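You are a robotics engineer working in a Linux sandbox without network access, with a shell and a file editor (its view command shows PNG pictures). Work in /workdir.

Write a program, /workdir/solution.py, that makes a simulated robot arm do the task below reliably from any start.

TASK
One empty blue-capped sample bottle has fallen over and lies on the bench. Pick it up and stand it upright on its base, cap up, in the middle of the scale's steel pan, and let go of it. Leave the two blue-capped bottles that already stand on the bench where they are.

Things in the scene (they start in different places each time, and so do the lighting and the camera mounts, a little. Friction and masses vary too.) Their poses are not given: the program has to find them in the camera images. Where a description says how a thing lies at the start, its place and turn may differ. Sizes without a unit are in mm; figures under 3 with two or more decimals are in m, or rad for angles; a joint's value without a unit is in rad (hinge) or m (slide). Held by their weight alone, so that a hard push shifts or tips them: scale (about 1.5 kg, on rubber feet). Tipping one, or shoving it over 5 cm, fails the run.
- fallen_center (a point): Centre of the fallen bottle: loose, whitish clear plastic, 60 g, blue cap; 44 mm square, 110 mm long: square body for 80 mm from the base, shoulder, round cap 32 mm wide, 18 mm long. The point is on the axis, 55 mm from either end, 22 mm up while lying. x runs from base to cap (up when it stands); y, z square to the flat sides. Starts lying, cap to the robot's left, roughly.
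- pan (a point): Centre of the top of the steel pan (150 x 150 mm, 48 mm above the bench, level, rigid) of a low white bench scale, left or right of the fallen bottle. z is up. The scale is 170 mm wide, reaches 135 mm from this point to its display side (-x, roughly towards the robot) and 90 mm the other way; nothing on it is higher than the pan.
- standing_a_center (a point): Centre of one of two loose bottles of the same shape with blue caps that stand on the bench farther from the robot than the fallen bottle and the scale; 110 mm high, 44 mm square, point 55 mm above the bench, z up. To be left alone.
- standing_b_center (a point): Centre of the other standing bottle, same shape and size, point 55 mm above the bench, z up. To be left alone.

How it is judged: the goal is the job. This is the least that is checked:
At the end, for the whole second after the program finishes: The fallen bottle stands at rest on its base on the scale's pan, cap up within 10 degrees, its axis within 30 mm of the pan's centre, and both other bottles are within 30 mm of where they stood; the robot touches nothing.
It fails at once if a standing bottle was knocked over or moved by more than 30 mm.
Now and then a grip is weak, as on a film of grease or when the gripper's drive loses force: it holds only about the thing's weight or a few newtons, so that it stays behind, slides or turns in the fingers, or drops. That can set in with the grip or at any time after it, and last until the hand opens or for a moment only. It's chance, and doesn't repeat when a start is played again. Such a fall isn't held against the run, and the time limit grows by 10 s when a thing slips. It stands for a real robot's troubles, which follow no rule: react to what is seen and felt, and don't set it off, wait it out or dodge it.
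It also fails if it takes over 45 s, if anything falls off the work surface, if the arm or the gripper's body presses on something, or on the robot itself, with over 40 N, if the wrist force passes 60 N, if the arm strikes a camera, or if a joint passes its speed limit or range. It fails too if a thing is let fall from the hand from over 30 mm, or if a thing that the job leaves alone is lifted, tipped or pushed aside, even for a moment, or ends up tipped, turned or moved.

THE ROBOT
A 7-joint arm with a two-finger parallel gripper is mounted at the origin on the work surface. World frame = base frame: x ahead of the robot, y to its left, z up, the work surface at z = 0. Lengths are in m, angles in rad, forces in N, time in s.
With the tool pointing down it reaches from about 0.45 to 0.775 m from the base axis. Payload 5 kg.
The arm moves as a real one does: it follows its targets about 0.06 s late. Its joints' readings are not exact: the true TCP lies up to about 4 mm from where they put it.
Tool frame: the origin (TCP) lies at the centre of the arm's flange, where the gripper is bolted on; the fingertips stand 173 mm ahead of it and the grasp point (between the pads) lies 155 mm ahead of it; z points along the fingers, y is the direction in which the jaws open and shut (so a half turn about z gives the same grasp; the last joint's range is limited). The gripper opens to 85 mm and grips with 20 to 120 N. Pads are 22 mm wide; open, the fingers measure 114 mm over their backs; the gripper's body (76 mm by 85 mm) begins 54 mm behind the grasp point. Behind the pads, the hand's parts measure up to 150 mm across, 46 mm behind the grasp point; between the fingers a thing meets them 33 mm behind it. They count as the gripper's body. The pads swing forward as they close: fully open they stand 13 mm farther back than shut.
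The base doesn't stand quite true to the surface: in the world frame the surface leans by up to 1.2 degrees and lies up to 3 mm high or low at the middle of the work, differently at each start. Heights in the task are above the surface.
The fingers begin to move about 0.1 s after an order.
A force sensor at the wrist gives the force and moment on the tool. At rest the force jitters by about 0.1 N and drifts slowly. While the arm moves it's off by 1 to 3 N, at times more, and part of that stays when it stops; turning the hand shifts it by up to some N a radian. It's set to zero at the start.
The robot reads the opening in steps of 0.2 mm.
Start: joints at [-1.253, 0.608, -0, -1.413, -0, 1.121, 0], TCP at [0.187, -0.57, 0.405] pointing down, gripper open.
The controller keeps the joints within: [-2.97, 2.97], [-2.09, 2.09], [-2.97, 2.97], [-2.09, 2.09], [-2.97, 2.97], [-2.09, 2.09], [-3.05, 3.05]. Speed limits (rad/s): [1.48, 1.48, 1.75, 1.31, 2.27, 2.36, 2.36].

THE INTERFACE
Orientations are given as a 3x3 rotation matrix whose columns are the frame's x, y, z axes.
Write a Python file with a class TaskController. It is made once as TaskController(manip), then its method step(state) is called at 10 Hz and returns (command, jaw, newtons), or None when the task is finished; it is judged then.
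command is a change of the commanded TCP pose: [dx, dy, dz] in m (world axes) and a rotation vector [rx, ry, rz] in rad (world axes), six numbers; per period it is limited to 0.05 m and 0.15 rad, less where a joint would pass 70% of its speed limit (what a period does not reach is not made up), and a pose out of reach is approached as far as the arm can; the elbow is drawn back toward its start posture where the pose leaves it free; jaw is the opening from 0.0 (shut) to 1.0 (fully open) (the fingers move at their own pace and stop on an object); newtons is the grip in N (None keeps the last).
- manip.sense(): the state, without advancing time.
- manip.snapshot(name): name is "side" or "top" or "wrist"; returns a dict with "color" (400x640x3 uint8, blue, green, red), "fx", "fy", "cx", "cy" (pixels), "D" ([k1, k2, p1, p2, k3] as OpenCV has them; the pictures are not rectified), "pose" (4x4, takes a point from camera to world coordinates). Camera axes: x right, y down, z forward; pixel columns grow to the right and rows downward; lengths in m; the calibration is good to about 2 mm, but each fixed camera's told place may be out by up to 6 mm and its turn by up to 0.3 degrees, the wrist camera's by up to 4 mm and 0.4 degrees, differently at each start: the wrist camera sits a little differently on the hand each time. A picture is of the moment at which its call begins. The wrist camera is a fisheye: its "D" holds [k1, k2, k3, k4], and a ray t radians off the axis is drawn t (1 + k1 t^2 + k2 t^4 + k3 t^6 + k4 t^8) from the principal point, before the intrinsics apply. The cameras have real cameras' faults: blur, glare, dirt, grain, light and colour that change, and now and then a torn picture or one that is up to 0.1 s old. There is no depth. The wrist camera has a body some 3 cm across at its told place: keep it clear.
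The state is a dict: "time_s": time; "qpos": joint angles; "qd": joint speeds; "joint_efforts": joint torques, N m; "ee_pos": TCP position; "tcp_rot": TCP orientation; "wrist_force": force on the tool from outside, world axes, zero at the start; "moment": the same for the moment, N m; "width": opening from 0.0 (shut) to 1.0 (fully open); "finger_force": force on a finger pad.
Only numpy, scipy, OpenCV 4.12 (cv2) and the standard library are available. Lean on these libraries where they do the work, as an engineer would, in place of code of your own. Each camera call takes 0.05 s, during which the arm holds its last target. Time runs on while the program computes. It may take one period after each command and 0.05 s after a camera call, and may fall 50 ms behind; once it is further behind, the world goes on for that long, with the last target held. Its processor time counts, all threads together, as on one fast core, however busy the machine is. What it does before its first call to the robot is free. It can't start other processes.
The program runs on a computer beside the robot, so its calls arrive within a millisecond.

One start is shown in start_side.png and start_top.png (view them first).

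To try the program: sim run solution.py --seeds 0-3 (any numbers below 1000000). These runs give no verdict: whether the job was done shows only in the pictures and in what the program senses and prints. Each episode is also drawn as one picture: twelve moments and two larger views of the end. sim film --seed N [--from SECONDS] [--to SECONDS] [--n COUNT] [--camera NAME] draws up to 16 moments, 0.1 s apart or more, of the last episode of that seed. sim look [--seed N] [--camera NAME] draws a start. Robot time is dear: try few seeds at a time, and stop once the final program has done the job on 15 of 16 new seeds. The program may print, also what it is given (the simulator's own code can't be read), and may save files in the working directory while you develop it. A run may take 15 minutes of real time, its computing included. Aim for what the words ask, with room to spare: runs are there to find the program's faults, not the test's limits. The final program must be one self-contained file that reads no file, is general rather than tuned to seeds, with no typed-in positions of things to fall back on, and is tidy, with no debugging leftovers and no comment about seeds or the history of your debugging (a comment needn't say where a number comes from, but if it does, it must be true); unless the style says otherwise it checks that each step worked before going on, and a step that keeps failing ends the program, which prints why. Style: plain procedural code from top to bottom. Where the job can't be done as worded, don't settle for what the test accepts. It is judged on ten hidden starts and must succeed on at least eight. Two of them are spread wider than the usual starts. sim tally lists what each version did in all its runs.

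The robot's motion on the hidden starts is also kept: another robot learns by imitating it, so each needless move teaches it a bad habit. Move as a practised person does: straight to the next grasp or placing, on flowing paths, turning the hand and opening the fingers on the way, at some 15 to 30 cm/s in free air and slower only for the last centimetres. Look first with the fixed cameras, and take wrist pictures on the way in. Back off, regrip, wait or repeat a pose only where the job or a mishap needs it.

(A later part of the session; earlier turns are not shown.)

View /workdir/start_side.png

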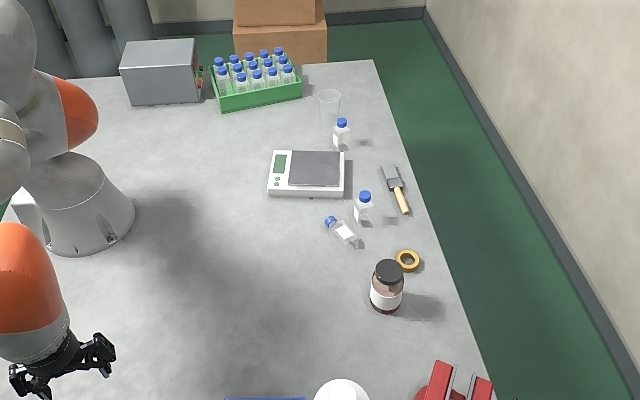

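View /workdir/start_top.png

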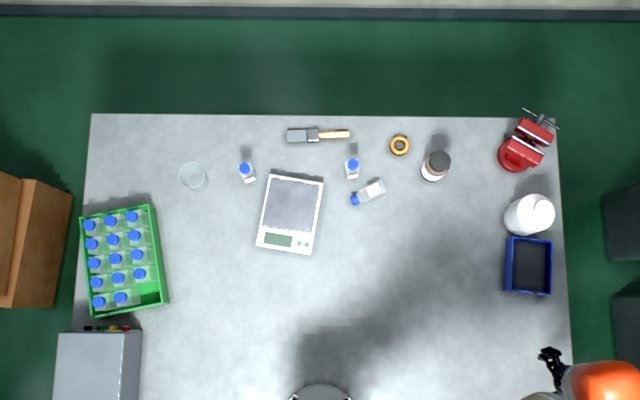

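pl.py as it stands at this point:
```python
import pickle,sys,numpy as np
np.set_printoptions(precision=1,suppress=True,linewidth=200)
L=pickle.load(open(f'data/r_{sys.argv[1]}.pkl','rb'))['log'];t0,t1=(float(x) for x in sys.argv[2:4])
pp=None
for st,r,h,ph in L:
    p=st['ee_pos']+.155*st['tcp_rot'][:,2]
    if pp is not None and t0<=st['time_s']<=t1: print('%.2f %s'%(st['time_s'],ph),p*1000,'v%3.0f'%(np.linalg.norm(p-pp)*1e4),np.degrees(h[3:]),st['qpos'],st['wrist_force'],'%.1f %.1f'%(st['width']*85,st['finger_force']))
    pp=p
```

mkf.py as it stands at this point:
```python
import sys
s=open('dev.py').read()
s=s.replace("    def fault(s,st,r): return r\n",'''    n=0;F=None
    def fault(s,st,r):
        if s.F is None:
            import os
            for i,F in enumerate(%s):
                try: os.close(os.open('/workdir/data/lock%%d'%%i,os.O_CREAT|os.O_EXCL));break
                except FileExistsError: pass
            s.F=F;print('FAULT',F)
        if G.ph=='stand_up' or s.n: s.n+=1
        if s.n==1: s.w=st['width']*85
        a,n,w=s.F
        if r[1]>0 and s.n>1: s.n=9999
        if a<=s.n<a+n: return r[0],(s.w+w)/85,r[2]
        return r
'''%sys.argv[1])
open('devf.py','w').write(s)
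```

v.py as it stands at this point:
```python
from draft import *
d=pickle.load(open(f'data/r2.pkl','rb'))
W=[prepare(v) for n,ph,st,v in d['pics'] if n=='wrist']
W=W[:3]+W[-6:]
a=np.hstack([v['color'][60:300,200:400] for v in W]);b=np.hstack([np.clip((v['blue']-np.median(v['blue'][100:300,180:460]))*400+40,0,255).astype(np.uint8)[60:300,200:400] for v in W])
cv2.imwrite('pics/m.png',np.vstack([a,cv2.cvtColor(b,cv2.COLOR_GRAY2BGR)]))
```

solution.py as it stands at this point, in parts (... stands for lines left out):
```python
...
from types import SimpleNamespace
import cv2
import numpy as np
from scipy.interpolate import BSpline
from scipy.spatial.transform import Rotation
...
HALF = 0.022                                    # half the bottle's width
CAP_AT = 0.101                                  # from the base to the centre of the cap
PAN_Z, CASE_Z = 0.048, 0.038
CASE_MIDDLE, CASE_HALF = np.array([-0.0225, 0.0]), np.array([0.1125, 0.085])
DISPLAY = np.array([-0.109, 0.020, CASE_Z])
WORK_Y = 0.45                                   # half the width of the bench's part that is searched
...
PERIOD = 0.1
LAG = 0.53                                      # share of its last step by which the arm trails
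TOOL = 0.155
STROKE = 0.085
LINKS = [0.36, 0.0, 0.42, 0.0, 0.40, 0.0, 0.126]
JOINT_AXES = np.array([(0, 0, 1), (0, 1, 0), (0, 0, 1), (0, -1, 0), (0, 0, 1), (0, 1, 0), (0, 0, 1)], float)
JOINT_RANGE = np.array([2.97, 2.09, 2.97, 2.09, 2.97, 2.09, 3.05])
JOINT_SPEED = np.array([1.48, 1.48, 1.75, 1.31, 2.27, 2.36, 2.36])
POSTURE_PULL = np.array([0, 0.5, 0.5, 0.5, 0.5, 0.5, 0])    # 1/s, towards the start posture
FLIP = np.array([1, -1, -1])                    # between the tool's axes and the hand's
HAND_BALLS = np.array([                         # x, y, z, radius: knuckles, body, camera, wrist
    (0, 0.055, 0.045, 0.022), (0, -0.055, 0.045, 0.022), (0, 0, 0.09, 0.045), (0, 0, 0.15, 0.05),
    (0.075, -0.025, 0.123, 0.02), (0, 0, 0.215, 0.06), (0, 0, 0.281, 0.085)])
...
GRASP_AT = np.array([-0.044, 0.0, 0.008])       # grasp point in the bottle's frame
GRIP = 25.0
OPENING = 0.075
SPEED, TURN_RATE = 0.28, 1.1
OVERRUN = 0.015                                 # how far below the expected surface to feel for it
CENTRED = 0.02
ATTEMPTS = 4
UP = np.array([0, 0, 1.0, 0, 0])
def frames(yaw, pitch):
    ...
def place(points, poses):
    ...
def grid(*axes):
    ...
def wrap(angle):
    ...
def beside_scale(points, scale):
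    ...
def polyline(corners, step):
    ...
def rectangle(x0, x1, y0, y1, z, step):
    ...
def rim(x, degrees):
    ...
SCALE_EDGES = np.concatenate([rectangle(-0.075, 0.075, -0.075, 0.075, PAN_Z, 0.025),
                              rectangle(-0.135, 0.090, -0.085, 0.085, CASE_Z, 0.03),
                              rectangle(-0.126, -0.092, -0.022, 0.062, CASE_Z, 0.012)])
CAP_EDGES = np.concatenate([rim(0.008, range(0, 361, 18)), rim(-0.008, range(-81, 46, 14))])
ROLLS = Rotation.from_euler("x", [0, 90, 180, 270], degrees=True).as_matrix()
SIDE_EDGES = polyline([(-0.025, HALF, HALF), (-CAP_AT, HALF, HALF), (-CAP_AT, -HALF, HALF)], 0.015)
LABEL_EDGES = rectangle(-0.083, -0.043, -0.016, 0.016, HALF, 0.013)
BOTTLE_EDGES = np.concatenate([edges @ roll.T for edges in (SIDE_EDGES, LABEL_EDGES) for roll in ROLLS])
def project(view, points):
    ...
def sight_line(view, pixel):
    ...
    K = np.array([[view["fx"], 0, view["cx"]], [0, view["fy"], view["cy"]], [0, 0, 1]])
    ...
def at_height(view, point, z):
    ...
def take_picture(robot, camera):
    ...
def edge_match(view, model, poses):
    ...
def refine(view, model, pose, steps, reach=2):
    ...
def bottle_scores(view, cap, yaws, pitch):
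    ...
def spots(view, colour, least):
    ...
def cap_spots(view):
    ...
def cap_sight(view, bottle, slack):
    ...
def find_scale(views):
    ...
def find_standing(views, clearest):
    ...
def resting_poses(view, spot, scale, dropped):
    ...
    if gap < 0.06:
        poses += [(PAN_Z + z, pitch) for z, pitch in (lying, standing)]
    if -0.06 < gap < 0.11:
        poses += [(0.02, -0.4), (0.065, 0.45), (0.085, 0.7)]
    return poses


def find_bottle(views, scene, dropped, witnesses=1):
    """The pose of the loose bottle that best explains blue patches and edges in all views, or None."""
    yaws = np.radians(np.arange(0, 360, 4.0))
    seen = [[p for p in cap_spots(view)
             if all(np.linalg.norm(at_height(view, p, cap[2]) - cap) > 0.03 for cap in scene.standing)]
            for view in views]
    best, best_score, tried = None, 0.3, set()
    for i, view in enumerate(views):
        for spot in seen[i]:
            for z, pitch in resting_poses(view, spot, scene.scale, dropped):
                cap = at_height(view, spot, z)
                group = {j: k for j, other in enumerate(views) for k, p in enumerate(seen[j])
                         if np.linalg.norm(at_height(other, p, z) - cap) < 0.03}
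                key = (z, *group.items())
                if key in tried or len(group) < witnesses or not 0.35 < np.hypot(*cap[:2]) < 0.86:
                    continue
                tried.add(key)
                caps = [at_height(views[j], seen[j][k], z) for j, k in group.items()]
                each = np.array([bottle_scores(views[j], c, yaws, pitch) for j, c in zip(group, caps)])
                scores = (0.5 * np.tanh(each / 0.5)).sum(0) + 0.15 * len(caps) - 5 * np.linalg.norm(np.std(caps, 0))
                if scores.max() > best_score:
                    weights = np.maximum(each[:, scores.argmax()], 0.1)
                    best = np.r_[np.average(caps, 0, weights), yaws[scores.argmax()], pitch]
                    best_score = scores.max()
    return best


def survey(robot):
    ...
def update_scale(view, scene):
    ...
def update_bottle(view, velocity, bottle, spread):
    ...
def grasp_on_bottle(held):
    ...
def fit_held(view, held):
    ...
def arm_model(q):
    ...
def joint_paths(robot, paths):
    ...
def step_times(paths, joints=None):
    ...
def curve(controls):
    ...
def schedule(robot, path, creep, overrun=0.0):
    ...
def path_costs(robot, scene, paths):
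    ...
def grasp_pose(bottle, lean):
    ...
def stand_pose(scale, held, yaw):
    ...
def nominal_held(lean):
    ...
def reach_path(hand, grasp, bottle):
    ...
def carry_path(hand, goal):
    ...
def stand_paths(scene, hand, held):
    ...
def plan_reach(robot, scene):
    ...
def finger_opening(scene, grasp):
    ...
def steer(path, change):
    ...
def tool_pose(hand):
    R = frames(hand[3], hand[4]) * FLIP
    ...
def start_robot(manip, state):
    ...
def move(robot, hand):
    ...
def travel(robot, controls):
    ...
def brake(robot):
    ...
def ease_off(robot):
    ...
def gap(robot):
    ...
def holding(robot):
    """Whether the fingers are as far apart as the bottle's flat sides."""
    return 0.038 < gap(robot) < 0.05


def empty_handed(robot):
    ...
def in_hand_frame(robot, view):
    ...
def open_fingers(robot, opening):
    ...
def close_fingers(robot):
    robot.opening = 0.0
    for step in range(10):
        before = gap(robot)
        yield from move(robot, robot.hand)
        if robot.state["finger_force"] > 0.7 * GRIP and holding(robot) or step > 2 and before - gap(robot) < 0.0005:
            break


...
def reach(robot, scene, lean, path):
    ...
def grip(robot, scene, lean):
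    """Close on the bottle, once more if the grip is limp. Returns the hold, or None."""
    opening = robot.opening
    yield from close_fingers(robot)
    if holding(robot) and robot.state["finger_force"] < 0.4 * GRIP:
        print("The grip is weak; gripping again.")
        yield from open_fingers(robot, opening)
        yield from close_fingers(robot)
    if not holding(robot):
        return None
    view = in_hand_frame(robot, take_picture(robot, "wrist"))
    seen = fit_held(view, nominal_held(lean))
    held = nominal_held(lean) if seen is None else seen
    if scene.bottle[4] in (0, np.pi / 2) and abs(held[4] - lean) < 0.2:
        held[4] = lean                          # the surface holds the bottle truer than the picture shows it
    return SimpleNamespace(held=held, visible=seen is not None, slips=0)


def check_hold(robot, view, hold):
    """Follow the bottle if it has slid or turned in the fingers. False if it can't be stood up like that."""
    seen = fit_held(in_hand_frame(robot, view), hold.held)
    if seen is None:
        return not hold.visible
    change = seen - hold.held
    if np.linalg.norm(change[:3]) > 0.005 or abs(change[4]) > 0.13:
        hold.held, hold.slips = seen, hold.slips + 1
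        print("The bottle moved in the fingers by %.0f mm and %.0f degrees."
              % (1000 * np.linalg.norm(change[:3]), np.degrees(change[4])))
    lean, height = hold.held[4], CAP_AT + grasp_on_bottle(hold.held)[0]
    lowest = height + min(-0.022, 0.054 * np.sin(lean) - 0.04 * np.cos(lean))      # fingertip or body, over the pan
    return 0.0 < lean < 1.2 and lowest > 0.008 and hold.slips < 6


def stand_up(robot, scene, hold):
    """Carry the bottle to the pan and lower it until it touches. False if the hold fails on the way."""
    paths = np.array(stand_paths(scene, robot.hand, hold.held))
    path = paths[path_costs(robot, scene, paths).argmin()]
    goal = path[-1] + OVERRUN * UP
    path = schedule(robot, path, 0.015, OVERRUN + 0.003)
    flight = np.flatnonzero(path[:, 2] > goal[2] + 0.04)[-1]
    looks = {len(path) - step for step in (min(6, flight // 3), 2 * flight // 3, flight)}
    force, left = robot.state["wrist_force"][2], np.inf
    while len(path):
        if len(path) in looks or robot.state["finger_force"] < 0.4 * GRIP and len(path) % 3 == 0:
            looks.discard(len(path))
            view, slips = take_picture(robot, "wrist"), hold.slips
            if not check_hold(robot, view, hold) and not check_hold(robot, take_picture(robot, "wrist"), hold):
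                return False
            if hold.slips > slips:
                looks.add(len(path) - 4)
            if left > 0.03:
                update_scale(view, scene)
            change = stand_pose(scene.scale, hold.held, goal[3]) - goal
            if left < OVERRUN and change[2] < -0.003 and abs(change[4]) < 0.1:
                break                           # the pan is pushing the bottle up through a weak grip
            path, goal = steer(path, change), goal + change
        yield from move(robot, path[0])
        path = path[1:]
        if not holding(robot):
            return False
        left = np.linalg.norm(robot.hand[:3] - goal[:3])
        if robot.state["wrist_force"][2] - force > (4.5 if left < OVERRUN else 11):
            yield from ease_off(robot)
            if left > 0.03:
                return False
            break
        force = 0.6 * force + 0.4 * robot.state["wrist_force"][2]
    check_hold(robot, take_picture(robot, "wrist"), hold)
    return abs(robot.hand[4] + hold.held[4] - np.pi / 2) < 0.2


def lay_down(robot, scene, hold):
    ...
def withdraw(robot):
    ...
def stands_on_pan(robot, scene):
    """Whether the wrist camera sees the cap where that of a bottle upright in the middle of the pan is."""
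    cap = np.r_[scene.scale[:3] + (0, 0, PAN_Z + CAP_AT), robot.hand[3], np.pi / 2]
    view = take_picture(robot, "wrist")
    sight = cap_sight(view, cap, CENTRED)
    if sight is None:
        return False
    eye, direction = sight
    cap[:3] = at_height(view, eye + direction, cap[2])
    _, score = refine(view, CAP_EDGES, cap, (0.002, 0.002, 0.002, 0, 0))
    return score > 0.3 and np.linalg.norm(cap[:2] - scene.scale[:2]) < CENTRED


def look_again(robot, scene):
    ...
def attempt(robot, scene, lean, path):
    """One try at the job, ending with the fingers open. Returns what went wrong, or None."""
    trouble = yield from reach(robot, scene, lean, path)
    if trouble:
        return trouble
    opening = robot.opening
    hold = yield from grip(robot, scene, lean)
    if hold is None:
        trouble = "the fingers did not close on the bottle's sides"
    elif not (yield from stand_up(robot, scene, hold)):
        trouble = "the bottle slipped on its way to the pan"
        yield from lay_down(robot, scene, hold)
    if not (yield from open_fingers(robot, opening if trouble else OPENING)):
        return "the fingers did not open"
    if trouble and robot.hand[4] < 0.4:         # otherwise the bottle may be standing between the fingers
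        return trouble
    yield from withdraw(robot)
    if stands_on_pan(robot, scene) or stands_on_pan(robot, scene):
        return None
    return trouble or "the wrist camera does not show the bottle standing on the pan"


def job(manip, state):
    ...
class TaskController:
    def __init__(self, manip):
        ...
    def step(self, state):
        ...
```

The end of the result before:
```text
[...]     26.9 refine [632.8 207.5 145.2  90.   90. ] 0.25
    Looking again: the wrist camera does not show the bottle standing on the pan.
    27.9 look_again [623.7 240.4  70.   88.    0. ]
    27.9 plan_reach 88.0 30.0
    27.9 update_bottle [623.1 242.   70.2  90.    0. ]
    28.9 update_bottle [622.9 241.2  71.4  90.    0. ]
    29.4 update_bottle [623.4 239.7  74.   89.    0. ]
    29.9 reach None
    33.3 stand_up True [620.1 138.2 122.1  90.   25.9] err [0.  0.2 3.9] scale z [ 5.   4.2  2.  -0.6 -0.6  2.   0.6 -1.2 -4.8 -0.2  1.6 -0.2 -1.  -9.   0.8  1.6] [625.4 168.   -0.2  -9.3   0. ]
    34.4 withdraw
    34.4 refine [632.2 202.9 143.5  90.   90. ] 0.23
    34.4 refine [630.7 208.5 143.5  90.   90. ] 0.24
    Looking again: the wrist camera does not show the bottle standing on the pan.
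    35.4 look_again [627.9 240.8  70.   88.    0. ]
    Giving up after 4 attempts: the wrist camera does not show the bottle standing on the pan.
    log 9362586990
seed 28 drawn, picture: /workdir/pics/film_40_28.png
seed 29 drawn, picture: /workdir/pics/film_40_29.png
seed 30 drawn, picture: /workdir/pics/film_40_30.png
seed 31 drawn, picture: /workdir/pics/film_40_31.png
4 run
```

```bash
cd /workdir; cat > t4.py <<'E'
from solution import *
import pickle,glob,sys
np.set_printoptions(precision=1,suppress=True,linewidth=200)
class M:
    def __init__(s,v):s.v=v
    def snapshot(s,n):return s.v
T=[]
for k,ts in (('9471429255',(12.3,16.7)),('9362586990',(4.2,9.7)),('9362586990',(14.7,18.4))):
  d=pickle.load(open(f'data/r_{k}.pkl','rb'));held=nominal_held(.52)
  for n,ph,st,v in d['pics']:
    if n!='wrist' or not ts[0]<st['time_s']<ts[1]:continue
    r=SimpleNamespace(manip=M(v),state=st);w=in_hand_frame(r,take_picture(r,'wrist'));h=fit_held(w,held)
    if h is None: continue
    held=h;prof=[refine(w,CAP_EDGES,np.r_[h[:4],np.radians(a)],(.0015,.0015,.002,0,0))[1]*100 for a in range(-10,81,10)]
    print(k,'%.1f'%st['time_s'],h[:3]*1000,np.degrees(h[4]).round(),np.array(prof))
    im=cv2.resize(v['color'],None,fx=3,fy=3,interpolation=cv2.INTER_CUBIC)
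    for q in (project(w,place(CAP_EDGES[:,0],h))*3+1):cv2.circle(im,q.round().astype(int),1,(0,0,255),-1)
    im=im[400:800,740:1020].copy();cv2.putText(im,'%.1f'%st['time_s'],(5,20),0,.6,(0,0,255),2);T.append(im)
T=T[:8]+T[-10:]
cv2.imwrite('pics/m.png',np.vstack([np.hstack(T[i:i+6]) for i in (0,6,12)]))
E
python3 t4.py; python3 pl.py 9471429255 20 21.2
```

View /workdir/pics/m.png

```text
9471429255 12.6 [43.  -2.  13.2] 65.0 [17.5 25.3 38.7 40.2 47.  52.5 59.4 63.9 64.5 56.7]
9471429255 13.2 [43.2 -2.  15. ] 62.0 [16.6 26.6 39.  56.7 68.2 75.8 89.2 88.1 83.2 71.6]
9471429255 14.1 [43.6 -2.  15.9] 58.0 [24.2 25.9 39.8 52.7 65.3 77.6 93.7 90.4 89.1 82.3]
9471429255 14.8 [43.6 -1.8 15.6] 54.0 [10.7 27.4 40.  55.  72.1 81.5 95.7 90.8 88.6 83.8]
9471429255 16.5 [42.9 -1.8 16.6] 56.0 [14.6 25.7 38.4 52.  67.9 76.8 91.8 94.4 86.7 82.9]
9362586990 4.5 [43.6 -4.8 16.5] 65.0 [13.4 35.3 59.  80.9 91.  88.9 85.  94.2 95.4 80.9]
9362586990 5.0 [43.8 -5.  17.5] 65.0 [ 17.1  35.6  57.6  87.1  99.3  94.2  92.4  97.6 100.7  88.1]
9362586990 5.5 [44.  -5.2 18.4] 66.0 [ 19.4  35.5  56.9  86.8 106.1  90.5  92.3  93.2  96.6  84.8]
9362586990 6.1 [44.2 -5.7 18.8] 67.0 [ 17.7  34.9  56.4  86.4 101.7  91.9  88.6  93.9  96.5  82.1]
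9362586990 7.0 [44.2 -5.2 19.9] 65.0 [ 13.4  33.9  55.1  85.  104.9  91.1  85.5  90.9  92.3  77. ]
9362586990 7.4 [44.4 -5.4 20.2] 65.0 [ 14.2  33.6  55.6  84.7 105.2  91.1  85.5  91.5  92.7  76.6]
9362586990 7.8 [44.7 -5.4 20.9] 65.0 [ 14.2  33.2  54.5  84.5 105.1  90.4  83.2  90.   91.8  75.4]
9362586990 8.1 [44.9 -5.4 21.2] 65.0 [ 13.8  33.1  54.9  85.1 104.7  89.8  82.6  89.5  91.1  75.3]
9362586990 8.4 [44.9 -4.4 18.7] 67.0 [ 14.1  34.1  58.   90.3 106.3  88.6  84.2  89.2  93.8  78.1]
9362586990 8.8 [48.2 -2.9 17.8] 29.0 [ 26.4  33.   56.4  91.2 104.9  88.   82.3  84.9  92.8  79.2]
9362586990 8.9 [49.4 -2.7 18.1] 29.0 [ 26.4  31.6  56.4  94.2 104.3  85.   80.8  81.6  94.1  81.2]
9362586990 9.3 [52.8 -2.5 11.4] 18.0 [26.8 40.  75.  96.1 76.6 65.3 66.1 70.2 87.  85.2]
9362586990 9.6 [56.7 -1.6  7.5] -4.0 [68.6 81.3 48.3 29.7 33.3 38.9 40.5 42.4 50.3 56.8]
9362586990 9.6 [56.7 -2.8  6.3] -3.0 [55.6 84.  49.6 30.2 21.7 35.6 39.4 40.3 42.8 51.9]
9362586990 14.9 [39.6 -4.8 14.3] 65.0 [14.  33.9 47.6 65.9 73.8 71.7 69.5 79.7 77.8 63.9]
9362586990 15.4 [40.6 -5.6 16.1] 65.0 [13.8 34.1 57.8 84.  94.1 89.8 86.5 95.3 94.3 78.8]
9362586990 15.8 [40.6 -5.8 16.1] 65.0 [14.4 34.3 58.2 86.5 98.9 93.7 89.8 94.2 95.4 81.9]
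9362586990 16.3 [40.8 -5.8 16.7] 65.0 [ 11.9  34.8  58.1  86.5 102.8  94.7  90.   96.6  94.4  78.9]
9362586990 18.2 [40.8 -5.6 17.4] 64.0 [ 11.6  34.5  58.7  87.4 104.8  92.4  86.4  91.4  89.4  73.3]
20.00 reach [ 416.6 -225.1  115.7] v154 [111.7  59.3] [-0.9  1.1  0.2 -1.2  0.2  1.6 -2.7] [-10.7  -5.3   1.2] 75.0 0.0
20.10 reach [ 413.6 -210.8  109.3] v160 [111.9  59.8] [-0.9  1.1  0.3 -1.2  0.2  1.7 -2.7] [-11.5  -3.6  -1.6] 75.0 0.0
20.20 reach [ 410.4 -199.6  108.3] v117 [112.  60.] [-0.9  1.1  0.3 -1.2  0.3  1.7 -2.7] [-10.7  -2.5  -0.2] 75.0 0.0
20.30 reach [ 408.  -192.5  109.1] v 75 [112.  60.] [-0.8  1.1  0.3 -1.3  0.3  1.7 -2.7] [-10.8  -3.9   0. ] 75.0 0.0
20.40 reach [ 405.9 -187.   109.4] v 59 [112.  60.] [-0.8  1.1  0.3 -1.3  0.3  1.7 -2.7] [-10.   -3.4   0.5] 75.0 0.0
20.50 reach [ 404.  -182.3  109.3] v 51 [112.  60.] [-0.8  1.1  0.3 -1.3  0.3  1.7 -2.7] [-10.8  -3.8   0.6] 75.0 0.0
20.60 reach [ 403.1 -180.2  109.2] v 23 [112.  60.] [-0.8  1.1  0.3 -1.3  0.3  1.6 -2.7] [-10.6  -3.5   0.3] 75.0 0.0
20.70 reach [ 403.1 -180.2  109.2] v  1 [112.  60.] [-0.8  1.1  0.3 -1.3  0.3  1.6 -2.7] [-10.8  -3.9   0. ] 62.2 0.0
20.80 reach [ 403.  -180.2  109.3] v  2 [112.  60.] [-0.8  1.1  0.3 -1.3  0.3  1.7 -2.7] [-11.3  -3.6   4.3] 53.5 23.1
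20.90 reach [ 403.1 -180.2  109.3] v  0 [112.  60.] [-0.8  1.1  0.3 -1.3  0.3  1.7 -2.7] [-11.6  -3.7   5.5] 53.5 23.2
21.00 reach [ 403.1 -180.1  109.3] v  0 [112.  60.] [-0.8  1.1  0.2 -1.3  0.3  1.7 -2.7] [-11.8  -3.9   6.5] 53.5 23.2
21.10 withdraw [ 403.2 -180.3  108.9] v  4 [112.  60.] [-0.8  1.1  0.2 -1.3  0.3  1.7 -2.7] [-10.8  -3.8   0.1] 66.5 0.0
21.20 withdraw [ 403.6 -181.5  109.7] v 16 [112.  60.] [-0.8  1.1  0.2 -1.3  0.3  1.7 -2.7] [-10.6  -3.6   0.1] 75.0 0.0
```

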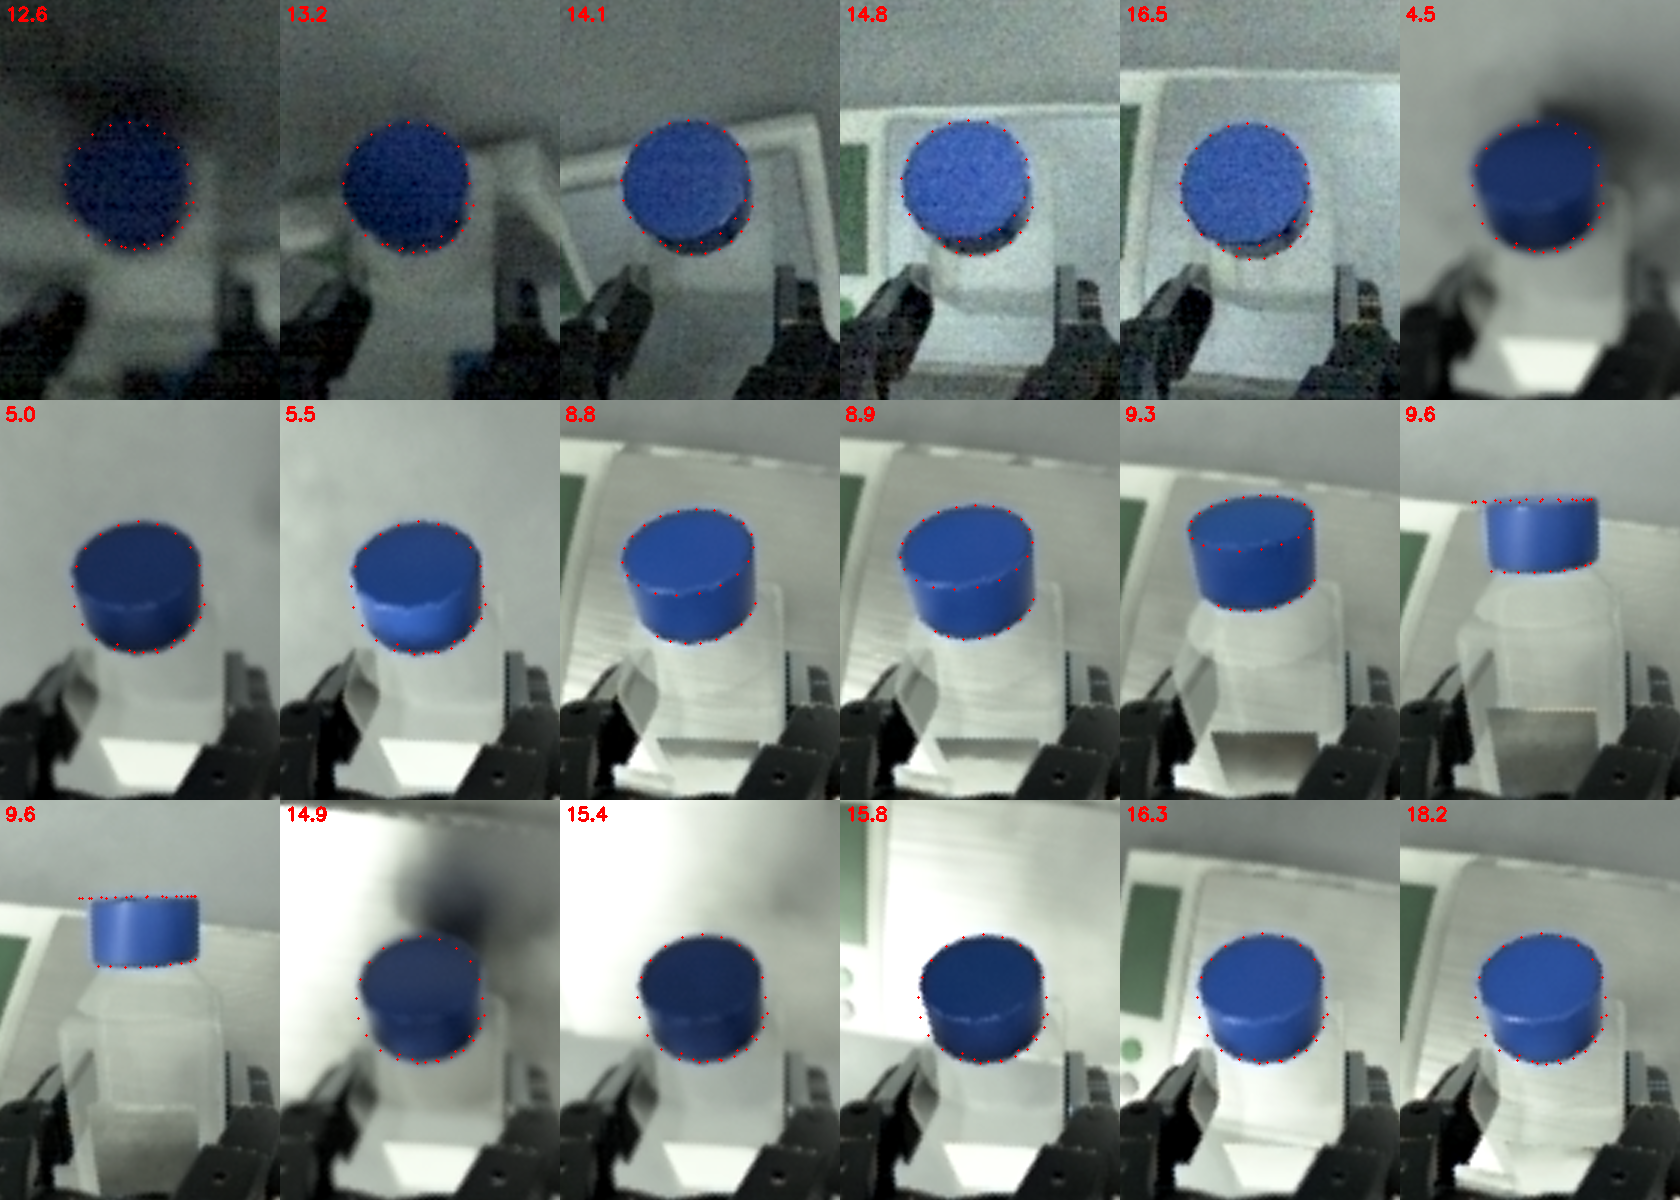

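```bash
cd /workdir; python3 - <<'E'
s=open('solution.py').read()
def rep(a,b):
    global s
    assert s.count(a)==1,a
    s=s.replace(a,b)
def repf(name,new):
    global s
    i=s.index('def %s('%name);j=s.index('\n\n\n',i)
    s=s[:i]+new.strip('\n')+s[j:]
repf('fit_held','''
def fit_held(view, held, may_turn=True):
    """The bottle's pose in the hand from its cap's rims, in a view posed in the hand's frame; or None."""
    starts = [held]
    sight = cap_sight(view, held, 0.04)
    if sight is not None:
        eye, direction = sight
        for leans in [[held[4]], *(np.arange(-0.4, 1.15, 0.1).reshape(2, -1) if may_turn else [])]:
            trials = grid(np.arange(0.075, 0.17, 0.004), [-0.0015, 0, 0.0015], leans)
            poses = np.c_[eye + trials[:, :1] * direction + trials[:, 1:2] * (1, 0, 0), 0 * trials[:, 0], trials[:, 2]]
            between_pads = np.abs(grasp_on_bottle(poses)[:, 2] - 0.012) < 0.022
            starts.append(poses[(edge_match(view, CAP_EDGES, poses).mean(1) + between_pads).argmax()])
    best, best_score = None, 0.33
    for start in starts:
        pose, score = refine(view, CAP_EDGES, start, (0.001, 0.001, 0.0015, 0, 0.04 * may_turn), 1)
        score *= 1 - 0.3 * max(pose[4] - 0.6, 0)            # seen end-on, both rims claim the same outline
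        score *= 1 - min(0.5 * abs(pose[4] - held[4]), 0.1)  # a turn needs clear evidence
        if score > best_score:
            best, best_score = pose, score
    return best
''')
rep('''    seen = fit_held(view, nominal_held(lean))
    held = nominal_held(lean) if seen is None else seen
    if scene.bottle[4] in (0, np.pi / 2) and abs(held[4] - lean) < 0.2:
        held[4] = lean                          # the surface holds the bottle truer than the picture shows it
    return SimpleNamespace(held=held, visible=seen is not None, slips=0)''','''    level = scene.bottle[4] in (0, np.pi / 2)   # then the surface sets the lean truer than a picture shows it
    seen = fit_held(view, nominal_held(lean), may_turn=not level)
    return SimpleNamespace(held=nominal_held(lean) if seen is None else seen, visible=seen is not None,
                           lean_known=level, slips=0)''')
rep('''        hold.held, hold.slips = seen, hold.slips + 1
''','''        hold.held, hold.lean_known, hold.slips = seen, False, hold.slips + 1
''')
rep('''np.degrees(change[4])))
''','''np.degrees(change[4])))
    else:
        hold.held = hold.held + 0.5 * change * (1, 1, 1, 0, not hold.lean_known)
''')
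rep('''def find_bottle(''','''def supported(cap, yaws, pitch, scale):
    """For each yaw, whether a bottle could rest so: a leaning one needs the scale under its high end."""
    if pitch in (0, np.pi / 2):
        return np.ones(len(yaws), bool)
    base = cap - CAP_AT * frames(yaws, pitch)[:, :, 0]
    high, low = (base, cap) if pitch < 0 else (cap, base)
    return (beside_scale(high, scale) < 0.005) & (beside_scale(low, scale) > 0)


def find_bottle(''')
rep('''                if scores.max() > best_score:''','''                scores *= supported(cap, yaws, pitch, scene.scale)
                if scores.max() > best_score:''')
rep('''as far apart as the bottle's flat sides."""
    return 0.038 < gap(robot) < 0.05''','''as far apart as the bottle's body is wide."""
    return 0.038 < gap(robot) < 0.064''')
rep('''        if robot.state["finger_force"] > 0.7 * GRIP and holding(robot) or step > 2 and before - gap(robot) < 0.0005:
''','''        firm = robot.state["finger_force"] > 0.7 * GRIP and abs(gap(robot) - 2 * HALF) < 0.002
        if firm or step > 2 and before - gap(robot) < 0.0005:
''')
rep('''    if trouble and robot.hand[4] < 0.4:         # otherwise the bottle may be standing between the fingers
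        return trouble''','''    may_be_standing = robot.hand[4] > 0.4 and (robot.hand[2] < 0.13 or np.linalg.norm(robot.hand[:2] - scene.scale[:2]) < 0.08)
    if trouble and not may_be_standing:
        return trouble''')
rep("return score > 0.3 and np","return score > 0.4 and np")
open('solution.py','w').write(s)
E
cat > t5.py <<'E'
from solution import *
import solution,pickle,glob,sys,time
np.set_printoptions(precision=0,suppress=True,linewidth=250)
solution.print=lambda *a:None
class M:
    def __init__(s,v):s.v=v
    def snapshot(s,n):return s.v
tm=[]
for f in sorted(glob.glob('data/r_*.pkl')):
  d=pickle.load(open(f,'rb'));P=d['pics'];out=''
  for i,(n,ph,st,v) in enumerate(P):
    if n!='wrist' or not .038<st['width']*.085<.05 or ph not in('reach','stand_up'):continue
    r=SimpleNamespace(manip=M(v),state=st);w=take_picture(r,'wrist');t=time.process_time()
    if ph=='reach':
        lean=-np.arcsin(st['tcp_rot'][2,0]);h=fit_held(in_hand_frame(r,w),nominal_held(lean),False);hold=SimpleNamespace(held=h,visible=True,lean_known=True,slips=0)
        out+='\n%s %4.1f'%(f[7:-4],st['time_s']);m=''
    else:
        h=fit_held(in_hand_frame(r,w),hold.held);tm.append(time.process_time()-t);s0=hold.slips;check_hold(r,w,hold);m='*'*(hold.slips-s0)
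    out+=' None' if h is None else ' (%.0f %.0f %.0f°)%s'%(h[0]*1e3,h[2]*1e3,np.degrees(h[4]),m)
  print(out[1:])
print(np.mean(tm))
E
OMP_NUM_THREADS=1 python3 t5.py; python3 pl.py 9279525366 15.3 16.6
```

```text
1080854161  4.5 (45 12 30°) (44 11 33°) (44 12 32°) (45 12 31°) (45 13 30°)
1098408845  4.5 (42 13 30°) (43 15 29°) (43 16 30°) (43 16 30°) (44 17 30°)
1457163161  4.5 (44 9 30°) (44 11 29°) (45 13 28°) (45 13 30°) (45 13 30°)
2086145115  4.8 (42 14 30°) (46 5 34°)* (46 4 35°)
2086145115 11.5 (44 7 22°) (44 8 25°) (44 10 23°) (44 10 22°) (51 14 22°)*
2147193319  4.5 (42 13 30°) (42 14 30°) (42 15 27°) (28 -26 67°)* None
2147193319 13.7 (46 -2 6°) (46 1 6°) (46 0 5°) (45 -3 7°) (46 -1 8°)
2176861505  4.5 (42 16 30°) (42 18 27°) (42 19 32°) (42 19 30°) (43 19 30°)
2395705267  4.8 (42 10 30°) (42 11 28°) (42 10 33°) (42 11 31°) None None
2395705267 17.6 (43 13 30°) (44 17 28°) (44 16 31°) (44 16 30°) (44 16 29°)
2460397176  3.9 (43 9 30°) (42 10 33°) (43 11 31°) (43 9 32°) (44 11 32°)
2677197716  3.9 (43 11 30°) (43 12 27°) (43 13 33°) (43 14 33°) (44 14 32°)
2736037948  4.8 (40 14 30°) (40 15 29°) (40 17 32°) (40 17 31°) (40 15 30°)
2831502162  4.7 (43 10 30°) (43 12 30°) (44 14 30°) (43 13 31°) (44 15 31°)
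5163568157  4.5 (43 11 30°) (44 13 28°) (44 14 28°) (43 13 30°) (43 13 30°)
542781380  4.0 (43 10 30°) (43 10 34°) (42 9 33°) (43 11 32°) (43 10 33°) (42 10 33°) (42 8 32°) (43 11 33°) (43 11 31°) (43 11 32°) (43 12 32°) (43 12 32°) (44 12 32°) (43 11 32°) (43 11 32°) (46 13 32°) (49 15 33°)*
580338973  4.0 (42 12 30°) (42 14 29°) (42 15 33°) (42 14 33°) (26 7 31°)* (22 6 32°) (20 6 31°) (20 7 32°) (18 7 32°) (19 7 32°) (23 11 32°)* (26 12 33°) (34 20 33°)* (39 23 34°)* (39 24 33°)
641105935  4.8 (44 16 30°) (43 15 34°) (43 16 31°) (42 15 29°) (43 16 30°)
677360387  5.0 (41 18 30°) (41 19 29°) (41 20 31°) (41 19 31°) (43 21 31°)
760525002  4.3 (42 12 30°) (57 -15 27°)* (70 14 7°)*
760525002  8.8 (45 18 30°) (45 18 27°) (44 19 31°) (44 19 31°) (44 19 29°) (42 16 26°)
760623152  5.2 (42 9 30°) (42 10 27°) (42 10 31°)
760623152 11.8 (42 12 30°) (43 15 30°) (43 15 32°) (43 16 30°) (43 15 30°)
8036651293  4.8 (43 5 14°) (44 5 17°) (44 5 15°) (45 8 15°) (45 9 14°)
9238126890  4.5 (43 6 30°) (44 9 30°) (44 10 27°)
9238126890 12.8 (44 -4 14°) (44 -3 15°) (45 -2 12°) (44 -3 15°) (44 -3 15°)
9279525366  4.7 (43 15 30°) (43 16 30°) (43 16 30°)
9279525366 12.8 (43 14 30°) (43 15 31°) (43 15 30°) (42 14 32°) (43 15 30°)
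929626928  5.2 (43 8 22°) (42 6 26°) (43 9 23°) (44 10 23°) (44 10 23°)
9362586990  4.5 (43 13 30°) (44 14 34°) (45 16 28°) (44 15 33°) (45 16 32°) (45 17 29°) (44 16 32°) (45 16 32°) (45 14 31°) (48 17 29°) (49 18 28°) (53 11 18°)* (56 6 -4°)* (56 5 -3°)
9362586990 14.9 (40 11 30°) (40 11 31°) (40 11 33°) (41 13 28°) (40 12 33°)
9362586990 22.7 (41 11 30°) (41 11 28°) (40 11 32°) (41 12 28°) (41 12 32°)
9362586990 30.3 (40 11 30°) (40 11 27°) (40 11 27°) (40 12 28°) (40 11 33°)
9471429255  4.8 (45 1 14°) (45 1 16°) (45 1 14°)
9471429255 12.6 (42 13 53°) (43 12 51°) (44 15 53°) (43 15 52°) (43 16 56°)
0.03643416941614899
15.30 stand_up [ 605.2 -191.8  146. ] v150 [58.1 60. ] [-1.   1.1  0.5 -1.4  0.7  1.  -2.2] [-3.4 -1.9 -1.8] 43.5 25.5
15.40 stand_up [ 605.8 -193.4  136.7] v 94 [58.1 60. ] [-1.   1.1  0.5 -1.4  0.7  1.  -2.2] [-2.9 -1.  -1.3] 43.5 25.5
15.50 stand_up [ 606.  -192.8  130.6] v 62 [58.1 60. ] [-1.   1.1  0.5 -1.4  0.7  1.  -2.2] [-2.7 -0.2 -1.1] 43.5 25.5
15.60 stand_up [ 606.  -192.8  126.1] v 44 [58.1 60. ] [-1.   1.1  0.5 -1.4  0.7  1.  -2.2] [-2.9 -1.  -0.4] 43.5 25.5
15.70 stand_up [ 606.1 -192.9  122.6] v 36 [58.1 60. ] [-1.   1.1  0.5 -1.4  0.7  1.  -2.2] [-2.9 -1.3 -1.2] 43.5 25.5
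15.80 stand_up [ 606.  -193.   119.5] v 31 [58.1 60. ] [-1.   1.1  0.5 -1.4  0.7  1.  -2.2] [-2.7 -0.3 -1.2] 43.5 25.5
15.90 stand_up [ 606. -193.  117.] v 25 [58.1 60. ] [-1.   1.1  0.5 -1.4  0.7  1.  -2.2] [-2.1 -0.6 -1.6] 43.5 25.5
16.00 stand_up [ 606.  -193.1  114.9] v 21 [58.1 60. ] [-1.   1.1  0.5 -1.4  0.7  1.  -2.2] [-2.6 -0.8 -1.7] 43.5 25.5
16.10 stand_up [ 606.  -193.1  113.1] v 18 [58.1 60. ] [-1.   1.1  0.5 -1.4  0.7  1.  -2.2] [-2.6 -0.6 -0.8] 43.5 25.5
16.20 stand_up [ 606.1 -192.9  112.2] v 10 [58.1 60. ] [-1.   1.1  0.5 -1.4  0.7  1.  -2.2] [-7.3 -3.3 19.4] 43.5 26.4
16.30 stand_up [ 606.2 -192.8  112.2] v  1 [58.1 60. ] [-1.   1.1  0.5 -1.4  0.7  1.  -2.2] [-4.8 -1.6 15.2] 43.5 25.9
16.45 stand_up [ 606.1 -192.9  112.2] v  1 [58.1 60. ] [-1.   1.1  0.5 -1.4  0.7  1.  -2.2] [-2.9 -0.8 14.6] 43.5 25.6
16.55 withdraw [ 605.8 -193.2  111.3] v 10 [58.1 60. ] [-1.   1.1  0.5 -1.4  0.7  1.  -2.2] [-2.6 -1.  -0.8] 56.6 0.0
```

```bash
cd /workdir; sed -i 's/OVERRUN + 0.003)/OVERRUN + 0.005)/' solution.py; sed -n '/^# -* moving/,$p' solution.py; awk 'length>120{print FILENAME": "FNR}' solution.py; rm -f data/lock*; python3 mkf.py "[(23,1,3)]*3"; sim run devf.py --seeds 29-31 | grep -v 'fit_held\|update_b'
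```

```text
# ---------------------------------------------------------------- moving

def tool_pose(hand):
    R = frames(hand[3], hand[4]) * FLIP
    return hand[:3] - TOOL * R[:, 2], Rotation.from_matrix(R)


def start_robot(manip, state):
    R, p = state["tcp_rot"], state["ee_pos"]
    hand = np.r_[p + TOOL * R[:, 2], np.arctan2(R[1, 0], R[0, 0]), np.arcsin(R[2, 0])]
    return SimpleNamespace(manip=manip, state=state, start_joints=state["qpos"], start_hand=hand, hand=hand,
                           velocity=np.zeros(5), opening=STROKE, target=(p, Rotation.from_matrix(R)))


def move(robot, hand):
    """Spend one period going to a hand pose, and keep track of any part that the controller drops."""
    (p0, R0), (p, R) = robot.target, tool_pose(hand)
    shift, turn = p - p0, (R * R0.inv()).as_rotvec()
    robot.velocity, robot.hand = (hand - robot.hand) / PERIOD, hand
    robot.state = yield np.r_[shift, turn], robot.opening / STROKE, GRIP
    short = robot.state["ee_pos"] - (p - LAG * shift)
    unturned = (Rotation.from_matrix(robot.state["tcp_rot"]) * R.inv()).as_rotvec() + LAG * turn
    robot.target = p + 0.6 * short, Rotation.from_rotvec(0.6 * unturned) * R


def travel(robot, controls):
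    for hand in schedule(robot, curve([robot.hand, *controls]), SPEED):
        yield from move(robot, hand)


def brake(robot):
    while np.linalg.norm(robot.velocity[:3]) > 0.08 or np.linalg.norm(robot.velocity[3:]) > 0.3:
        yield from move(robot, robot.hand + 0.5 * PERIOD * robot.velocity)


def ease_off(robot):
    """Take back most of the last step after touching something."""
    yield from move(robot, robot.hand - 0.8 * PERIOD * robot.velocity)


def gap(robot):
    return robot.state["width"] * STROKE


def holding(robot):
    """Whether the fingers are as far apart as the bottle's body is wide."""
    return 0.038 < gap(robot) < 0.064


def empty_handed(robot):
    return gap(robot) < 0.012 or robot.state["finger_force"] < 0.05


def in_hand_frame(robot, view):
    """The same wrist picture, with its pose given in the hand's frame."""
    hand = np.eye(4)
    hand[:3, :3] = robot.state["tcp_rot"] * FLIP
    hand[:3, 3] = robot.state["ee_pos"] - TOOL * hand[:3, 2]
    return dict(view, pose=np.linalg.inv(hand) @ view["pose"])


def open_fingers(robot, opening):
    robot.opening = opening
    for _ in range(10):
        yield from move(robot, robot.hand)
        if gap(robot) > min(opening - 0.002, 0.054):
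            return True
    return False


def close_fingers(robot):
    robot.opening = 0.0
    for step in range(10):
        before = gap(robot)
        yield from move(robot, robot.hand)
        firm = robot.state["finger_force"] > 0.7 * GRIP and abs(gap(robot) - 2 * HALF) < 0.002
        if firm or step > 2 and before - gap(robot) < 0.0005:
            break


# ---------------------------------------------------------------- the job's steps

def reach(robot, scene, lean, path):
    """Go down around the bottle, correcting from the wrist camera. Returns what went wrong, or None."""
    planned = goal = path[-1]
    path = schedule(robot, path, 0.06)
    robot.opening = finger_opening(scene, goal)
    spread = np.diag([0.012, 0.012, 0.006 if scene.bottle[4] == 0 else 0.012]) ** 2
    looks, sightings = [0.27, 0.15, 0.06], 0
    force = robot.state["wrist_force"]
    while len(path):
        distance = np.linalg.norm(robot.hand[:3] - goal[:3])
        if looks and distance < looks[0]:
            looks = [d for d in looks if d <= distance]
            view = take_picture(robot, "wrist")
            update = update_bottle(view, robot.velocity[:3], scene.bottle, spread)
            if update is not None:
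                (scene.bottle, spread), sightings = update, sightings + 1
                change = grasp_pose(scene.bottle, lean) - goal
                path, goal = steer(path, change), goal + change
                robot.opening = finger_opening(scene, goal)
            if abs(goal[3] - planned[3]) > 0.6 or not (looks or sightings):
                yield from brake(robot)
                return "the bottle is not as the first pictures showed it"
            if distance > 0.1:
                update_scale(view, scene)
        yield from move(robot, path[0])
        path = path[1:]
        if np.linalg.norm(robot.state["wrist_force"] - force) > 10:
            yield from ease_off(robot)
            yield from move(robot, robot.hand + 0.003 * UP)
            return None if distance < 0.012 else "the hand touched something on its way to the bottle"
        force = 0.7 * force + 0.3 * robot.state["wrist_force"]
    return None


def grip(robot, scene, lean):
    """Close on the bottle, once more if the grip is limp. Returns the hold, or None."""
    opening = robot.opening
    yield from close_fingers(robot)
    if holding(robot) and robot.state["finger_force"] < 0.4 * GRIP:
        print("The grip is weak; gripping again.")
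        yield from open_fingers(robot, opening)
        yield from close_fingers(robot)
    if not holding(robot):
        return None
    view = in_hand_frame(robot, take_picture(robot, "wrist"))
    level = scene.bottle[4] in (0, np.pi / 2)   # then the surface sets the lean truer than a picture shows it
    seen = fit_held(view, nominal_held(lean), may_turn=not level)
    return SimpleNamespace(held=nominal_held(lean) if seen is None else seen, visible=seen is not None,
                           lean_known=level, slips=0)


def check_hold(robot, view, hold):
    """Follow the bottle if it has slid or turned in the fingers. False if it can't be stood up like that."""
    seen = fit_held(in_hand_frame(robot, view), hold.held)
    if seen is None:
        return not hold.visible
    change = seen - hold.held
    if np.linalg.norm(change[:3]) > 0.005 or abs(change[4]) > 0.13:
        hold.held, hold.lean_known, hold.slips = seen, False, hold.slips + 1
        print("The bottle moved in the fingers by %.0f mm and %.0f degrees."
              % (1000 * np.linalg.norm(change[:3]), np.degrees(change[4])))
    else:
        hold.held = hold.held + 0.5 * change * (1, 1, 1, 0, not hold.lean_known)
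    lean, height = hold.held[4], CAP_AT + grasp_on_bottle(hold.held)[0]
    lowest = height + min(-0.022, 0.054 * np.sin(lean) - 0.04 * np.cos(lean))      # fingertip or body, over the pan
    return 0.0 < lean < 1.2 and lowest > 0.008 and hold.slips < 6


def stand_up(robot, scene, hold):
    """Carry the bottle to the pan and lower it until it touches. False if the hold fails on the way."""
    paths = np.array(stand_paths(scene, robot.hand, hold.held))
    path = paths[path_costs(robot, scene, paths).argmin()]
    goal = path[-1] + OVERRUN * UP
    path = schedule(robot, path, 0.015, OVERRUN + 0.005)
    flight = np.flatnonzero(path[:, 2] > goal[2] + 0.04)[-1]
    looks = {len(path) - step for step in (min(6, flight // 3), 2 * flight // 3, flight)}
    force, left = robot.state["wrist_force"][2], np.inf
    while len(path):
        if len(path) in looks or robot.state["finger_force"] < 0.4 * GRIP and len(path) % 3 == 0:
            looks.discard(len(path))
            view, slips = take_picture(robot, "wrist"), hold.slips
            if not check_hold(robot, view, hold) and not check_hold(robot, take_picture(robot, "wrist"), hold):
                return False
            if hold.slips > slips:
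                looks.add(len(path) - 4)
            if left > 0.03:
                update_scale(view, scene)
            change = stand_pose(scene.scale, hold.held, goal[3]) - goal
            if left < OVERRUN and change[2] < -0.003 and abs(change[4]) < 0.1:
                break                           # the pan is pushing the bottle up through a weak grip
            path, goal = steer(path, change), goal + change
        yield from move(robot, path[0])
        path = path[1:]
        if not holding(robot):
            return False
        left = np.linalg.norm(robot.hand[:3] - goal[:3])
        if robot.state["wrist_force"][2] - force > (4.5 if left < OVERRUN else 11):
            yield from ease_off(robot)
            if left > 0.03:
                return False
            break
        force = 0.6 * force + 0.4 * robot.state["wrist_force"][2]
    check_hold(robot, take_picture(robot, "wrist"), hold)
    return abs(robot.hand[4] + hold.held[4] - np.pi / 2) < 0.2


def lay_down(robot, scene, hold):
    """If the bottle is still in the fingers, put it back by touch where it was picked up."""
    yield from brake(robot)
    yield from close_fingers(robot)
    goal = grasp_pose(scene.bottle, np.clip(hold.held[4], -0.4, 0.5))
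    above = goal + 0.1 * UP                     # high enough however the bottle hangs
    if np.linalg.norm(robot.hand[:2] - goal[:2]) < 0.03 and robot.hand[2] < above[2]:
        above = robot.hand
        controls = [above, above + (goal[2] - above[2]) * UP]
    else:
        controls = [robot.hand, robot.hand + 0.04 * UP, above + 0.05 * UP, above, goal + 0.05 * UP, goal]
    force = robot.state["wrist_force"][2]
    for hand in schedule(robot, curve(controls), 0.025, above[2] - goal[2]):
        if empty_handed(robot):
            break
        yield from move(robot, hand)
        if hand[2] < above[2] and robot.state["wrist_force"][2] - force > 6:
            yield from ease_off(robot)
            break
        force = 0.6 * force + 0.4 * robot.state["wrist_force"][2]
    yield from brake(robot)


def withdraw(robot):
    back = np.r_[frames(robot.hand[3], robot.hand[4])[:, 2], 0, 0]
    yield from travel(robot, [robot.hand + 0.045 * back, robot.hand + 0.08 * back + 0.02 * UP])


def stands_on_pan(robot, scene):
    """Whether the wrist camera sees the cap where that of a bottle upright in the middle of the pan is."""
    cap = np.r_[scene.scale[:3] + (0, 0, PAN_Z + CAP_AT), robot.hand[3], np.pi / 2]
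    view = take_picture(robot, "wrist")
    sight = cap_sight(view, cap, CENTRED)
    if sight is None:
        return False
    eye, direction = sight
    cap[:3] = at_height(view, eye + direction, cap[2])
    _, score = refine(view, CAP_EDGES, cap, (0.002, 0.002, 0.002, 0, 0))
    return score > 0.4 and np.linalg.norm(cap[:2] - scene.scale[:2]) < CENTRED


def look_again(robot, scene):
    """Find the bottle after a mishap, backing off further each time that the pictures don't show it."""
    above = robot.hand * (1, 1, 0, 1, 0) + 0.21 * UP
    above[:2] -= 0.06 * frames(above[3], 0)[:2, 0]
    above[:2] *= np.clip(np.hypot(*above[:2]), 0.48, 0.68) / np.hypot(*above[:2])
    aside = (above + robot.start_hand) / 2
    aside[:2] *= 0.55 / np.hypot(*aside[:2])
    close_by = [robot.hand + UP * max(0.11 - robot.hand[2], 0.005)] if robot.hand[4] < 0 else []
    for lookout in (*close_by, above, aside):
        rise = max(min(lookout[2], 0.17) - robot.hand[2], 0)
        yield from travel(robot, [robot.hand + rise * UP, lookout])
        yield from move(robot, lookout)
        views = [take_picture(robot, camera) for camera in ("wrist", "top", "side")]
        bottle = find_bottle(views, scene, dropped=True, witnesses=1 if lookout is aside else 2)
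        if bottle is not None:
            return bottle
    return None


def attempt(robot, scene, lean, path):
    """One try at the job, ending with the fingers open. Returns what went wrong, or None."""
    trouble = yield from reach(robot, scene, lean, path)
    if trouble:
        return trouble
    opening = robot.opening
    hold = yield from grip(robot, scene, lean)
    if hold is None:
        trouble = "the fingers did not close on the bottle's sides"
    elif not (yield from stand_up(robot, scene, hold)):
        trouble = "the bottle slipped on its way to the pan"
        yield from lay_down(robot, scene, hold)
    if not (yield from open_fingers(robot, opening if trouble else OPENING)):
        return "the fingers did not open"
    may_be_standing = robot.hand[4] > 0.4 and (robot.hand[2] < 0.13 or np.linalg.norm(robot.hand[:2] - scene.scale[:2]) < 0.08)
    if trouble and not may_be_standing:
        return trouble
    yield from withdraw(robot)
    if stands_on_pan(robot, scene) or stands_on_pan(robot, scene):
        return None
    return trouble or "the wrist camera does not show the bottle standing on the pan"


def job(manip, state):
    robot = start_robot(manip, state)
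    scene = survey(robot) or survey(robot) or survey(robot)
    if scene is None:
        print("Giving up: the fixed cameras don't show the scale and all three bottles.")
        return
    for _ in range(ATTEMPTS):
        plan = plan_reach(robot, scene)
        if plan is None:
            print("Giving up: there is no safe way to grip the bottle where it lies.")
            return
        scene.bottle, lean, path = plan
        trouble = yield from attempt(robot, scene, lean, path)
        if trouble is None:
            break
        print("Looking again: %s." % trouble)
        scene.bottle = yield from look_again(robot, scene)
        if scene.bottle is None:
            print("Giving up: the cameras don't show the bottle any more.")
            return
        if scene.bottle[2] > PAN_Z + 0.09 and np.linalg.norm(scene.bottle[:2] - scene.scale[:2]) < CENTRED:
            break
    else:
        print("Giving up after %d attempts: %s." % (ATTEMPTS, trouble))
        return
    print("Done: the bottle stands on the pan.")


class TaskController:
    def __init__(self, manip):
        self.manip = manip
        self.job = None

    def step(self, state):
        try:
            if self.job is None:
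                self.job = job(self.manip, state)
                return next(self.job)
            return self.job.send(state)
        except StopIteration:
            return None
solution.py: 407
solution.py: 793
seed 29: ran (24.95 s)
  peaks (forces smoothed over 0.04 s; joint_speed as a share of its limit): {'wrist_N': 40.96, 'joint_speed': 0.62}
  printed:
    0.0 survey [ 402.6 -153.5   -0.    -3.3    0. ] [639.6 156.8  22.   60.    0. ]
    0.0 plan_reach 60.0 14.0
    FAULT (23, 1, 3)
    4.3 reach None
    7.4 stand_up False [ 409.7 -148.5  159.9   69.    72.4] err [19.5 26.9 52.9] scale z [2.6] [ 403.8 -152.     2.6   -1.6    0. ]
    15.5 lay_down
    Looking again: the bottle slipped on its way to the pan.
    16.6 look_again [615.7 119.7  22.   60.    0. ]
    16.6 plan_reach 60.0 22.0
    17.9 reach None
    22.6 stand_up True [ 403.1 -158.5  109.3   89.4   68. ] err [-0.  -0.   3.5] scale z [2.6] [ 403.8 -152.     2.6   -1.6    0. ]
    23.5 withdraw
    23.5 refine [ 402.8 -147.2  152.    89.4   90. ] 0.82
    Done: the bottle stands on the pan.
    log 4528435711
seed 30: stopped at 7.37 s: the force at the wrist passed 60 N (7.37 s)
  peaks (forces smoothed over 0.04 s; joint_speed as a share of its limit): {'wrist_N': 61.49, 'joint_speed': 0.62}
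  printed:
    0.0 survey [ 484.7 -227.3   -0.   -11.     0. ] [480.2 179.9  22.   84.    0. ]
    0.0 plan_reach 84.0 30.0
    FAULT (23, 1, 3)
    4.2 reach None
    The bottle moved in the fingers by 36 mm and 4 degrees.
    7.2 stand_up False [ 477.1 -233.5  151.8   65.3   59.4] err [-0.2  6.4 14.2] scale z [-2.6 -0. ] [ 483.5 -222.5   -2.6  -11.2    0. ]
seed 31: ran (9.65 s)
  peaks (forces smoothed over 0.04 s; joint_speed as a share of its limit): {'wrist_N': 32.78, 'joint_speed': 0.49}
  printed:
    0.0 survey [626.6 162.    0.   -9.3   0. ] [ 589.1 -121.2   22.   100.     0. ]
    0.0 plan_reach 100.0 30.0
    FAULT (23, 1, 3)
    4.0 reach None
    The bottle moved in the fingers by 15 mm and 0 degrees.
    7.2 stand_up True [621.3 157.7 126.6  89.5  60. ] err [ 0.  -0.9  4.3] scale z [5.] [625.4 166.5   5.   -9.6   0. ]
    8.2 withdraw
    8.2 refine [625.2 166.1 156.9  89.5  90. ] 0.95
    Done: the bottle stands on the pan.
    log 4649306398
seed 29 drawn, picture: /workdir/pics/film_43_29.png
seed 30 drawn, picture: /workdir/pics/film_43_30.png
seed 31 drawn, picture: /workdir/pics/film_43_31.png
3 run
```

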